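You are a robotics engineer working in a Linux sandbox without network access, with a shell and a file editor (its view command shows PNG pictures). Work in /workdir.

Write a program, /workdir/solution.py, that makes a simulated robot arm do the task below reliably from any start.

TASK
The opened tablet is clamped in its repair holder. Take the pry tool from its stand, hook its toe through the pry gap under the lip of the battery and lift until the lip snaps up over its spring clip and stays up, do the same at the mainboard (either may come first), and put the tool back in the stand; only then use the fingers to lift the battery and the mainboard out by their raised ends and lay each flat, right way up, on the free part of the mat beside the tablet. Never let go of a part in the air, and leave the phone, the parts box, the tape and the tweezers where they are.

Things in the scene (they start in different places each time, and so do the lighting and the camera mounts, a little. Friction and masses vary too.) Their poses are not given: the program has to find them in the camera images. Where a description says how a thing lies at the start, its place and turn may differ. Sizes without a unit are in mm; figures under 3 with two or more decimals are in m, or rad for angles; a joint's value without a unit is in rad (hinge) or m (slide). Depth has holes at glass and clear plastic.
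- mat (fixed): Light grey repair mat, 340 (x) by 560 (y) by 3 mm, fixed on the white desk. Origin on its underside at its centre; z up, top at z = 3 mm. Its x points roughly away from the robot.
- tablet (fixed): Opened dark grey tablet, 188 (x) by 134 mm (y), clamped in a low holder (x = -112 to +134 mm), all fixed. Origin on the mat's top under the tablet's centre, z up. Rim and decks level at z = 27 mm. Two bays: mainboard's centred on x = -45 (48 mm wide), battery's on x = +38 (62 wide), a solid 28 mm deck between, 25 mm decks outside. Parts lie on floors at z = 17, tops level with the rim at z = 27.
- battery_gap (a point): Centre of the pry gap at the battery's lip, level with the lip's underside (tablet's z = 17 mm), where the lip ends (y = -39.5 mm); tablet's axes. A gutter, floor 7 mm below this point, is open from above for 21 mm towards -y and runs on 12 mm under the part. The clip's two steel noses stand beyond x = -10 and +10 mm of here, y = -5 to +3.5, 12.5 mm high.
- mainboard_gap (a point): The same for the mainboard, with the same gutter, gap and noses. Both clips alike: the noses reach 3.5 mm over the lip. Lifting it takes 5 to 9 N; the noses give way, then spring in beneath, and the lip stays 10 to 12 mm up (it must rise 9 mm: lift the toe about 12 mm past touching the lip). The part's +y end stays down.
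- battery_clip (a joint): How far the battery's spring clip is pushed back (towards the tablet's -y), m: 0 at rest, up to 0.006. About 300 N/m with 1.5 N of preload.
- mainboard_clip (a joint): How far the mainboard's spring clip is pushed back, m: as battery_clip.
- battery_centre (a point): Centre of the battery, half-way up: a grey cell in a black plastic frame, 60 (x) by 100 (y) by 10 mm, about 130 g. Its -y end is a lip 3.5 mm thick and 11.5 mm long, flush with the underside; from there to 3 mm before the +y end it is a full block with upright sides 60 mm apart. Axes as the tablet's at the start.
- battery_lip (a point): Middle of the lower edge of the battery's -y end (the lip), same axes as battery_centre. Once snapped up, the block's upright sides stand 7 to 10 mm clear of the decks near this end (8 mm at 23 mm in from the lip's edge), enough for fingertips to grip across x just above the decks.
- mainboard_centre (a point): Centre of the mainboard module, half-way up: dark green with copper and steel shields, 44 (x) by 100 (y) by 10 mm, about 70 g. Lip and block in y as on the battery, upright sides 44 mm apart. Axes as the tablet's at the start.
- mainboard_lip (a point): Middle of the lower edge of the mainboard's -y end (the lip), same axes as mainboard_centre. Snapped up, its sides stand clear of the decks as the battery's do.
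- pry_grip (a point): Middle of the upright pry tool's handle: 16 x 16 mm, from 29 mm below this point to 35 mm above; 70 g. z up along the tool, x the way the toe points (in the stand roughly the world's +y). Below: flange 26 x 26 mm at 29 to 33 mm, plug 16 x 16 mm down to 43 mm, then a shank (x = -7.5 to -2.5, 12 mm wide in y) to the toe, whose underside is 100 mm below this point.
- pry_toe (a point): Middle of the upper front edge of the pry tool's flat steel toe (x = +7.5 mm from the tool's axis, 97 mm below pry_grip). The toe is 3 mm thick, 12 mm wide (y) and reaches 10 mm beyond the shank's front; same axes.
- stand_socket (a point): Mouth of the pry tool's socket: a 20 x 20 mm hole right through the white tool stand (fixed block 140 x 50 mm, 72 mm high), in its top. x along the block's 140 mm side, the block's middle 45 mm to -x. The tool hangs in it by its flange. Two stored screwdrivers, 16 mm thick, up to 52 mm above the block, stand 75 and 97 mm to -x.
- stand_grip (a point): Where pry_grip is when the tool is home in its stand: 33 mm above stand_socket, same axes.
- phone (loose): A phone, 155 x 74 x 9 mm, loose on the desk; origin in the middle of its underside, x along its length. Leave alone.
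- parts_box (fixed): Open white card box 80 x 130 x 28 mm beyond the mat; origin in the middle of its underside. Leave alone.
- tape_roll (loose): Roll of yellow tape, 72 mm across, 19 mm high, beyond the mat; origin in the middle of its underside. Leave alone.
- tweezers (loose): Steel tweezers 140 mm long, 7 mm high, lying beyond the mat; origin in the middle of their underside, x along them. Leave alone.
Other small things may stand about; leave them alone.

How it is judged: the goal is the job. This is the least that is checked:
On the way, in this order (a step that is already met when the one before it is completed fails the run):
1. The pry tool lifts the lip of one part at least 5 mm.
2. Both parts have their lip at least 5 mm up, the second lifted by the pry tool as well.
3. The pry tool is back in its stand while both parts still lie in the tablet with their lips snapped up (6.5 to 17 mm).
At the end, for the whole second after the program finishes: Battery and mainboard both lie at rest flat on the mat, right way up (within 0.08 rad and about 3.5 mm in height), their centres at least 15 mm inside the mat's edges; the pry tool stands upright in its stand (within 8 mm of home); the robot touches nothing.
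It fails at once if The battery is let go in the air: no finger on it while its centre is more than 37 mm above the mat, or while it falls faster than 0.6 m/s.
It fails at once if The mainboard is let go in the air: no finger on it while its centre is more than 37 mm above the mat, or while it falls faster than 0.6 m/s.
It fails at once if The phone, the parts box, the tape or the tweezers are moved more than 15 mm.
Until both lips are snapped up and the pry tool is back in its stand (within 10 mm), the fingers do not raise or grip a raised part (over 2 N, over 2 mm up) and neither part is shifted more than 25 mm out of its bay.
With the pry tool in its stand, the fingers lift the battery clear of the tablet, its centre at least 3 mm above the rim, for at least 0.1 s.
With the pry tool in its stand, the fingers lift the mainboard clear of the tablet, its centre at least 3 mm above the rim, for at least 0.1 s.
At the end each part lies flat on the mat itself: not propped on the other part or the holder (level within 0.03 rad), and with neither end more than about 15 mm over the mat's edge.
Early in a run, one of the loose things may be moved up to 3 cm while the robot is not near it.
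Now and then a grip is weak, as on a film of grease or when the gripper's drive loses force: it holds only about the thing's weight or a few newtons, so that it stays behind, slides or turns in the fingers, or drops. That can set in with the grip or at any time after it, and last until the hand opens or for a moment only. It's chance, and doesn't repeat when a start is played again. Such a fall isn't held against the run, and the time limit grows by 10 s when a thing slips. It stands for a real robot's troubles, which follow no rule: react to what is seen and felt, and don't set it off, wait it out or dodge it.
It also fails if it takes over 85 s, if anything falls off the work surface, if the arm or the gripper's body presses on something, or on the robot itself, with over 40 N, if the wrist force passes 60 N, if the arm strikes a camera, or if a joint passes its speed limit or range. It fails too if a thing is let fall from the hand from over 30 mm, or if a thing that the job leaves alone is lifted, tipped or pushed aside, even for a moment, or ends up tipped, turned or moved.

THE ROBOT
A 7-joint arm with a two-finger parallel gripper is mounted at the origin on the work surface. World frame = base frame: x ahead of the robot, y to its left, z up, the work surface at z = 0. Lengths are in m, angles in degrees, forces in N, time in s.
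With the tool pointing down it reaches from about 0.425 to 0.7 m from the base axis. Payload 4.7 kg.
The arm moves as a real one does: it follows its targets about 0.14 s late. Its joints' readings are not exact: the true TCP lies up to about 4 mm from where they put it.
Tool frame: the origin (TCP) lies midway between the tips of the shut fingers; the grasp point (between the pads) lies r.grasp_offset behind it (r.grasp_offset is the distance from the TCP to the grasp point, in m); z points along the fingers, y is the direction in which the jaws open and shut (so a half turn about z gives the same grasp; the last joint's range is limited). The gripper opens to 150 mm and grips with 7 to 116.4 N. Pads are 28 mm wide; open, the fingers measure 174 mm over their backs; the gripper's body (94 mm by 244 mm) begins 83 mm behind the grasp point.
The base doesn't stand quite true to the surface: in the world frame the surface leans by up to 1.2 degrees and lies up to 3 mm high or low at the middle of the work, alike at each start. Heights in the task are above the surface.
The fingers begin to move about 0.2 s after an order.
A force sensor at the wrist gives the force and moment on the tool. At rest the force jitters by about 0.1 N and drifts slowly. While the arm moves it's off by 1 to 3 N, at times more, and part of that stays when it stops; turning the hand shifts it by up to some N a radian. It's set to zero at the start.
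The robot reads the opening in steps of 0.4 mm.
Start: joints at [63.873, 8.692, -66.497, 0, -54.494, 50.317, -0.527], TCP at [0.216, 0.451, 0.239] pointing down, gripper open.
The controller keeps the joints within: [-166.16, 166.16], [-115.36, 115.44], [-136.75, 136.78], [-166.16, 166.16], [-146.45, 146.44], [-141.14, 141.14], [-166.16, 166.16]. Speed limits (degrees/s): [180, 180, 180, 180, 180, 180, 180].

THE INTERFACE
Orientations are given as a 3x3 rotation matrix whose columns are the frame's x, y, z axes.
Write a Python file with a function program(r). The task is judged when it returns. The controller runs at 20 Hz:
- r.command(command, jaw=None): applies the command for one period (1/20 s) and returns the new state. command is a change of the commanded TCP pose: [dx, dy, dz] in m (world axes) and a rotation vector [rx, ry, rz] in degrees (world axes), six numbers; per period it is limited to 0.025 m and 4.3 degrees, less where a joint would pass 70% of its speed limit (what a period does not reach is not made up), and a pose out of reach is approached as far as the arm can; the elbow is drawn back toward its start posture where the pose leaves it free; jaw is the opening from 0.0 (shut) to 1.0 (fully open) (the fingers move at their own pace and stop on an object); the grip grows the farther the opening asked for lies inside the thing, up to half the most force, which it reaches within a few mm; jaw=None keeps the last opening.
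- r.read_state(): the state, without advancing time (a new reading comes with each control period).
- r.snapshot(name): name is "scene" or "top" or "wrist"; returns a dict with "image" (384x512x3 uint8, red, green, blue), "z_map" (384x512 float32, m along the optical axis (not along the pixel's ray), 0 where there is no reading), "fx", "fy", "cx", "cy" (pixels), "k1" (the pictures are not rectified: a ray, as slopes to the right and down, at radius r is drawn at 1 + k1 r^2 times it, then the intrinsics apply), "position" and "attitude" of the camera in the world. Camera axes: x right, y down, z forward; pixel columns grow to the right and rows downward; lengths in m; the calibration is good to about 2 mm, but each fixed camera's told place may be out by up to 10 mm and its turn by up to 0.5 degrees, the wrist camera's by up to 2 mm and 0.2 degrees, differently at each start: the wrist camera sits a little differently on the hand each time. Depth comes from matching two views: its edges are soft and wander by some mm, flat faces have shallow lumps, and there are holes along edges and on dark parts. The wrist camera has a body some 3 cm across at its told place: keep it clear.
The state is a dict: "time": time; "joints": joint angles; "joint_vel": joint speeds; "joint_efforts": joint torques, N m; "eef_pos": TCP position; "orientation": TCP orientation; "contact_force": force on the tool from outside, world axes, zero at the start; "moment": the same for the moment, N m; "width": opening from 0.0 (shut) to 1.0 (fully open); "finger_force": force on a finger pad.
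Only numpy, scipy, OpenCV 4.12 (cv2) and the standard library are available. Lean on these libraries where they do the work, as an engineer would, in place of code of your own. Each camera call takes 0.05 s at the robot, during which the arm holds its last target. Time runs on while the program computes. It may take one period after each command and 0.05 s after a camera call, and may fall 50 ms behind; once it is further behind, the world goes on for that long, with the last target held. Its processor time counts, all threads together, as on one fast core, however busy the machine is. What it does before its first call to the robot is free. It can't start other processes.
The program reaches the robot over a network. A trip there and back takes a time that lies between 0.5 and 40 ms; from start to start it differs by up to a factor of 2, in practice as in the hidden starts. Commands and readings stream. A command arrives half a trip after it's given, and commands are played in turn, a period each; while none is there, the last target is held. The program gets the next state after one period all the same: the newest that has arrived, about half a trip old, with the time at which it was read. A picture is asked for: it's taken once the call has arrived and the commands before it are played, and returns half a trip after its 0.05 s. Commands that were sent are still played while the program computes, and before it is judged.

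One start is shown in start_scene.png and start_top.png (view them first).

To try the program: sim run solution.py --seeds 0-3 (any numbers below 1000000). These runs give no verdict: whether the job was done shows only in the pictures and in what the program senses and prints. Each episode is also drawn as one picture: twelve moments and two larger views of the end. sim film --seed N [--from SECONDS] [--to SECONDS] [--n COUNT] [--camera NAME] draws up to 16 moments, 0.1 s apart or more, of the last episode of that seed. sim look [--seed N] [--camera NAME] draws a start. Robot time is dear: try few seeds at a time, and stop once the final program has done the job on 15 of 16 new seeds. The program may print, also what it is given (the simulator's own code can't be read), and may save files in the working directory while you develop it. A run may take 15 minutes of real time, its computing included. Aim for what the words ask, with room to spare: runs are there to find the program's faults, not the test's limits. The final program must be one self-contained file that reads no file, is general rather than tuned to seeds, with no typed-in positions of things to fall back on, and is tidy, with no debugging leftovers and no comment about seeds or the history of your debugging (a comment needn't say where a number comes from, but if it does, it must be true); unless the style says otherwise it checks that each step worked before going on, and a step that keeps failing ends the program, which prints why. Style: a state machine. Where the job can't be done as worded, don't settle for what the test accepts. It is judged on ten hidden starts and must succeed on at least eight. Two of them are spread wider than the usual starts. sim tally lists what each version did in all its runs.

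View /workdir/start_scene.png

View /workdir/start_top.png

```bash
cd /workdir; ls -la; sim --help; sim run --help; sim film --help; sim look --help; nproc; python3 -c "import matplotlib; print(1)"
```

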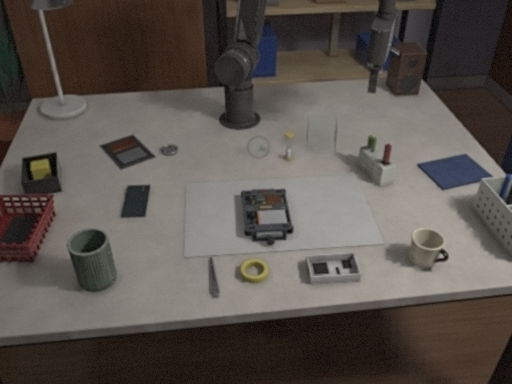

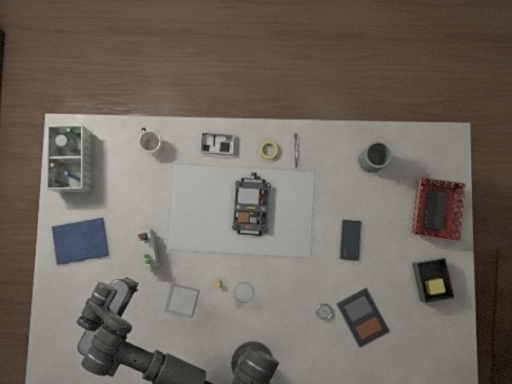

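```text
total 516
drwxr-xr-x  3 agent agent   4096 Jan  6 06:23 .
drwxr-xr-x 23 root  root    4096 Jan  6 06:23 ..
drwxr-xr-x  2 agent agent   4096 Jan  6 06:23 pics
-rw-r--r--  1 agent agent 255579 Jan  1  1970 start_scene.png
-rw-r--r--  1 agent agent 254680 Jan  1  1970 start_top.png
usage: sim [-h] {run,look,film,tally} ...

positional arguments:
  {run,look,film,tally}

options:
  -h, --help            show this help message and exit
usage: sim run [-h] [--seeds SEEDS] [--film] program

positional arguments:
  program

options:
  -h, --help     show this help message and exit
  --seeds SEEDS
  --film
usage: sim film [-h] [--seed SEED] [--from START] [--to STOP] [--n N]
                [--camera CAMERA]

options:
  -h, --help       show this help message and exit
  --seed SEED
  --from START
  --to STOP
  --n N
  --camera CAMERA
usage: sim look [-h] [--seed SEED] [--camera CAMERA]

options:
  -h, --help       show this help message and exit
  --seed SEED
  --camera CAMERA
4
Traceback (most recent call last):
  File "<string>", line 1, in <module>
    import matplotlib; print(1)
    ^^^^^^^^^^^^^^^^^
ModuleNotFoundError: No module named 'matplotlib'
```

```bash
cd /workdir; mkdir -p d; cat > p0.py <<'E'
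import numpy as np, pickle, time
def program(r):
    s=r.read_state(); print(s, r.grasp_offset, [a for a in dir(r) if not a.startswith('_')])
    out={n:r.snapshot(n) for n in ('scene','top','wrist')}
    out['s']=s
    for n in ('scene','top','wrist'):
        print(n,{k:v for k,v in out[n].items() if k not in('image','z_map')})
    pickle.dump(out,open('d/p0_%d.pkl'%int(time.time()*10),'wb'))
E
sim run p0.py --seeds 0-3; ls d pics; python3 -V; python3 -c "import cv2,scipy,numpy; print(cv2.__version__,scipy.__version__,numpy.__version__)"
```

```text
seed 0: ran (1.51 s)
  peaks (forces smoothed over 0.04 s; joint_speed as a share of its limit): {'wrist_N': 4.22, 'joint_speed': 0.01}
  printed:
    {'time': 0.0, 'joints': array([ 64.17908502,   9.11378824, -67.1307795 ,   0.25505063,
           -54.79462093,  50.1063665 ,  -0.57204527]), 'joint_vel': array([-0.3880471 , -0.70411176,  1.28674542,  0.07403647,  0.60384219,
            2.88526487,  0.02457452]), 'joint_efforts': array([-4.88785401e-01, -2.84274790e+01,  2.28826149e+01, -1.01187092e+00,
            2.80868294e+00,  1.30061471e-02,  3.46985938e-02]), 'eef_pos': array([0.20973758, 0.4485781 , 0.22946106]), 'orientation': array([[-0.42542872, -0.90490448, -0.01258114],
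           [-0.90477211,  0.42559067, -0.01612471],
           [ 0.01994574,  0.00452315, -0.99979083]]), 'contact_force': array([0., 0., 0.]), 'moment': array([-0.00150537, -0.00097373, -0.00226432]), 'finger_force': 0.0, 'width': 1.0000533475593492} 0.0115 ['MotionError', 'command', 'grasp_offset', 'read_state', 'snapshot']
    scene {'fx': 517.7128492195927, 'fy': 517.7128492195927, 'cx': 255.3314808291499, 'cy': 191.63209124248917, 'k1': -0.03866151015762025, 'position': array([ 1.78697384, -0.15186182,  1.01826718]), 'attitude': array([[ 0.12294119,  0.61080166, -0.7821808 ],
           [ 0.99239269, -0.07050545,  0.10092436],
           [ 0.00649676, -0.78863827, -0.61482313]])}
    top {'fx': 526.5849907253419, 'fy': 526.5849907253419, 'cx': 258.7278173013272, 'cy': 195.23697929622534, 'k1': 0.05286097752262287, 'position': array([ 0.4341827 , -0.0159727 ,  2.05301864]), 'attitude': array([[-1.01861273e-02, -9.95471852e-01,  9.45094394e-02],
           [-9.99948101e-01,  1.01589616e-02, -7.68582894e-04],
           [-1.95015124e-04, -9.45123634e-02, -9.95523669e-01]])}
    wrist {'fx': 335.84578521758436, 'fy': 335.84578521758436, 'cx': 251.78128322245595, 'cy': 195.07166842349122, 'k1': -0.005508445497352754, 'position': array([0.22867309, 0.53303833, 0.43060511]), 'attitude': array([[ 0.904628  , -0.40913141, -0.11941389],
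           [-0.42616754, -0.87189037, -0.24122276],
           [-0.00542401,  0.26910719, -0.96309496]])}
seed 1: ran (1.54 s)
  peaks (forces smoothed over 0.04 s; joint_speed as a share of its limit): {'wrist_N': 4.22, 'joint_speed': 0.01}
  printed:
    {'time': 0.0, 'joints': array([ 64.17951498,   9.11418227, -67.13137911,   0.25462266,
           -54.79449947,  50.10750376,  -0.5728951 ]), 'joint_vel': array([-0.35882967, -0.62990995,  1.66794355,  0.24688536,  0.62892262,
            2.7336036 ,  0.08181679]), 'joint_efforts': array([-4.83755287e-01, -2.83900502e+01,  2.29006083e+01, -9.67316081e-01,
            2.84202407e+00,  2.73814396e-02,  3.41125590e-02]), 'eef_pos': array([0.20973285, 0.44856923, 0.22945338]), 'orientation': array([[-0.42540987, -0.90491322, -0.01258977],
           [-0.9047802 ,  0.42557216, -0.01615951],
           [ 0.01998081,  0.00451656, -0.99979016]]), 'contact_force': array([0., 0., 0.]), 'moment': array([ 0.00223445, -0.00511233,  0.00151253]), 'finger_force': 0.0, 'width': 1.0000533475593492} 0.0115 ['MotionError', 'command', 'grasp_offset', 'read_state', 'snapshot']
    scene {'fx': 517.7128492195927, 'fy': 517.7128492195927, 'cx': 255.3314808291499, 'cy': 191.63209124248917, 'k1': -0.03866151015762025, 'position': array([ 1.79084187, -0.17209056,  0.97598865]), 'attitude': array([[ 0.14302378,  0.59800101, -0.78863109],
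           [ 0.98968648, -0.07992948,  0.11887788],
           [ 0.00805422, -0.79749989, -0.60326533]])}
    top {'fx': 526.5849907253419, 'fy': 526.5849907253419, 'cx': 258.7278173013272, 'cy': 195.23697929622534, 'k1': 0.05286097752262287, 'position': array([ 0.41200996, -0.00389732,  2.07125325]), 'attitude': array([[-0.02005077, -0.99479693,  0.09988508],
           [-0.99976967,  0.02071458,  0.0056129 ],
           [-0.00765278, -0.09974953, -0.99498315]])}
    wrist {'fx': 335.84578521758436, 'fy': 335.84578521758436, 'cx': 251.78128322245595, 'cy': 195.07166842349122, 'k1': -0.005508445497352754, 'position': array([0.22856033, 0.53303865, 0.43125927]), 'attitude': array([[ 0.90470541, -0.40906911, -0.11904025],
           [-0.4260028 , -0.87217724, -0.24047552],
           [-0.00545309,  0.26827099, -0.96332805]])}
seed 2: ran (1.53 s)
  peaks (forces smoothed over 0.04 s; joint_speed as a share of its limit): {'wrist_N': 4.22, 'joint_speed': 0.01}
  printed:
    {'time': 0.0, 'joints': array([ 64.1800937 ,   9.11419699, -67.13110258,   0.25501054,
           -54.79496725,  50.1078487 ,  -0.57260856]), 'joint_vel': array([-0.06369364, -0.55019122,  1.57195615, -0.07162572,  0.60425767,
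            2.63165521,  0.02005473]), 'joint_efforts': array([-4.89460632e-01, -2.84244056e+01,  2.28446680e+01, -1.01227918e+00,
            2.81893697e+00,  1.55463884e-02, -5.78660204e-03]), 'eef_pos': array([0.20972385, 0.448569  , 0.22945475]), 'orientation': array([[-0.42540354, -0.90491606, -0.01259967],
           [-0.90478296,  0.42556605, -0.01616546],
           [ 0.01999038,  0.00452313, -0.99978994]]), 'contact_force': array([0., 0., 0.]), 'moment': array([ 0.00056274,  0.00293585, -0.00159897]), 'finger_force': 0.0, 'width': 1.0000533475593492} 0.0115 ['MotionError', 'command', 'grasp_offset', 'read_state', 'snapshot']
    scene {'fx': 517.7128492195927, 'fy': 517.7128492195927, 'cx': 255.3314808291499, 'cy': 191.63209124248917, 'k1': -0.03866151015762025, 'position': array([ 1.80471572, -0.14247476,  0.99979659]), 'attitude': array([[ 0.12190109,  0.6073495 , -0.78502656],
           [ 0.99241097, -0.08744666,  0.08644968],
           [-0.01614278, -0.78960728, -0.61340015]])}
    top {'fx': 526.5849907253419, 'fy': 526.5849907253419, 'cx': 258.7278173013272, 'cy': 195.23697929622534, 'k1': 0.05286097752262287, 'position': array([0.42709598, 0.01114125, 2.08080451]), 'attitude': array([[ 0.01414993, -0.99480988,  0.10076253],
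           [-0.99979801, -0.01551494, -0.01277609],
           [ 0.0142731 , -0.1005614 , -0.99482847]])}
    wrist {'fx': 335.84578521758436, 'fy': 335.84578521758436, 'cx': 251.78128322245595, 'cy': 195.07166842349122, 'k1': -0.005508445497352754, 'position': array([0.22859516, 0.53302971, 0.43097805]), 'attitude': array([[ 0.90467819, -0.40907794, -0.11921668],
           [-0.42606069, -0.87205203, -0.24082679],
           [-0.00544622,  0.26866428, -0.96321848]])}
seed 3: ran (1.56 s)
  peaks (forces smoothed over 0.04 s; joint_speed as a share of its limit): {'wrist_N': 4.22, 'joint_speed': 0.01}
  printed:
    {'time': 0.0, 'joints': array([ 64.17967669,   9.11411963, -67.13153202,   0.25496167,
           -54.79392079,  50.10727721,  -0.57247299]), 'joint_vel': array([-0.16798771, -0.51075785,  1.41278854, -0.02510545,  0.50745738,
            2.46037178, -0.00600103]), 'joint_efforts': array([ -0.45146061, -28.40842219,  22.86420916,  -1.04646116,
             2.81796389,   0.03727102,   0.04192412]), 'eef_pos': array([0.20973136, 0.44857541, 0.2294535 ]), 'orientation': array([[-0.42541277, -0.90491186, -0.01258946],
           [-0.90477911,  0.42557499, -0.01614583],
           [ 0.01996831,  0.00452204, -0.99979039]]), 'contact_force': array([0., 0., 0.]), 'moment': array([-0.00148713, -0.00206737, -0.00316137]), 'finger_force': 0.0, 'width': 1.0000533475593492} 0.0115 ['MotionError', 'command', 'grasp_offset', 'read_state', 'snapshot']
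    scene {'fx': 517.7128492195927, 'fy': 517.7128492195927, 'cx': 255.3314808291499, 'cy': 191.63209124248917, 'k1': -0.03866151015762025, 'position': array([ 1.80526527, -0.15701274,  1.00134697]), 'attitude': array([[ 0.12230374,  0.61029116, -0.78267905],
           [ 0.99245564, -0.08201876,  0.09113021],
           [-0.0085784 , -0.78791981, -0.61571811]])}
    top {'fx': 526.5849907253419, 'fy': 526.5849907253419, 'cx': 258.7278173013272, 'cy': 195.23697929622534, 'k1': 0.05286097752262287, 'position': array([ 0.43965972, -0.00540797,  2.08066942]), 'attitude': array([[ 2.34808538e-02, -9.96522616e-01,  7.99457692e-02],
           [-9.99723945e-01, -2.33395188e-02,  2.70200026e-03],
           [-8.26708584e-04, -7.99871450e-02, -9.96795552e-01]])}
    wrist {'fx': 335.84578521758436, 'fy': 335.84578521758436, 'cx': 251.78128322245595, 'cy': 195.07166842349122, 'k1': -0.005508445497352754, 'position': array([0.22853889, 0.53307321, 0.43183129]), 'attitude': array([[ 0.90473402, -0.40914302, -0.11856785],
           [-0.42594223, -0.87246255, -0.23954606],
           [-0.00543741,  0.26722853, -0.96361784]])}
4 run
d:
p0_17992166267.pkl
p0_17992166270.pkl
p0_17992166271.pkl
p0_17992166276.pkl

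pics:
Python 3.13.15
4.12.0 1.16.1 2.3.5
```

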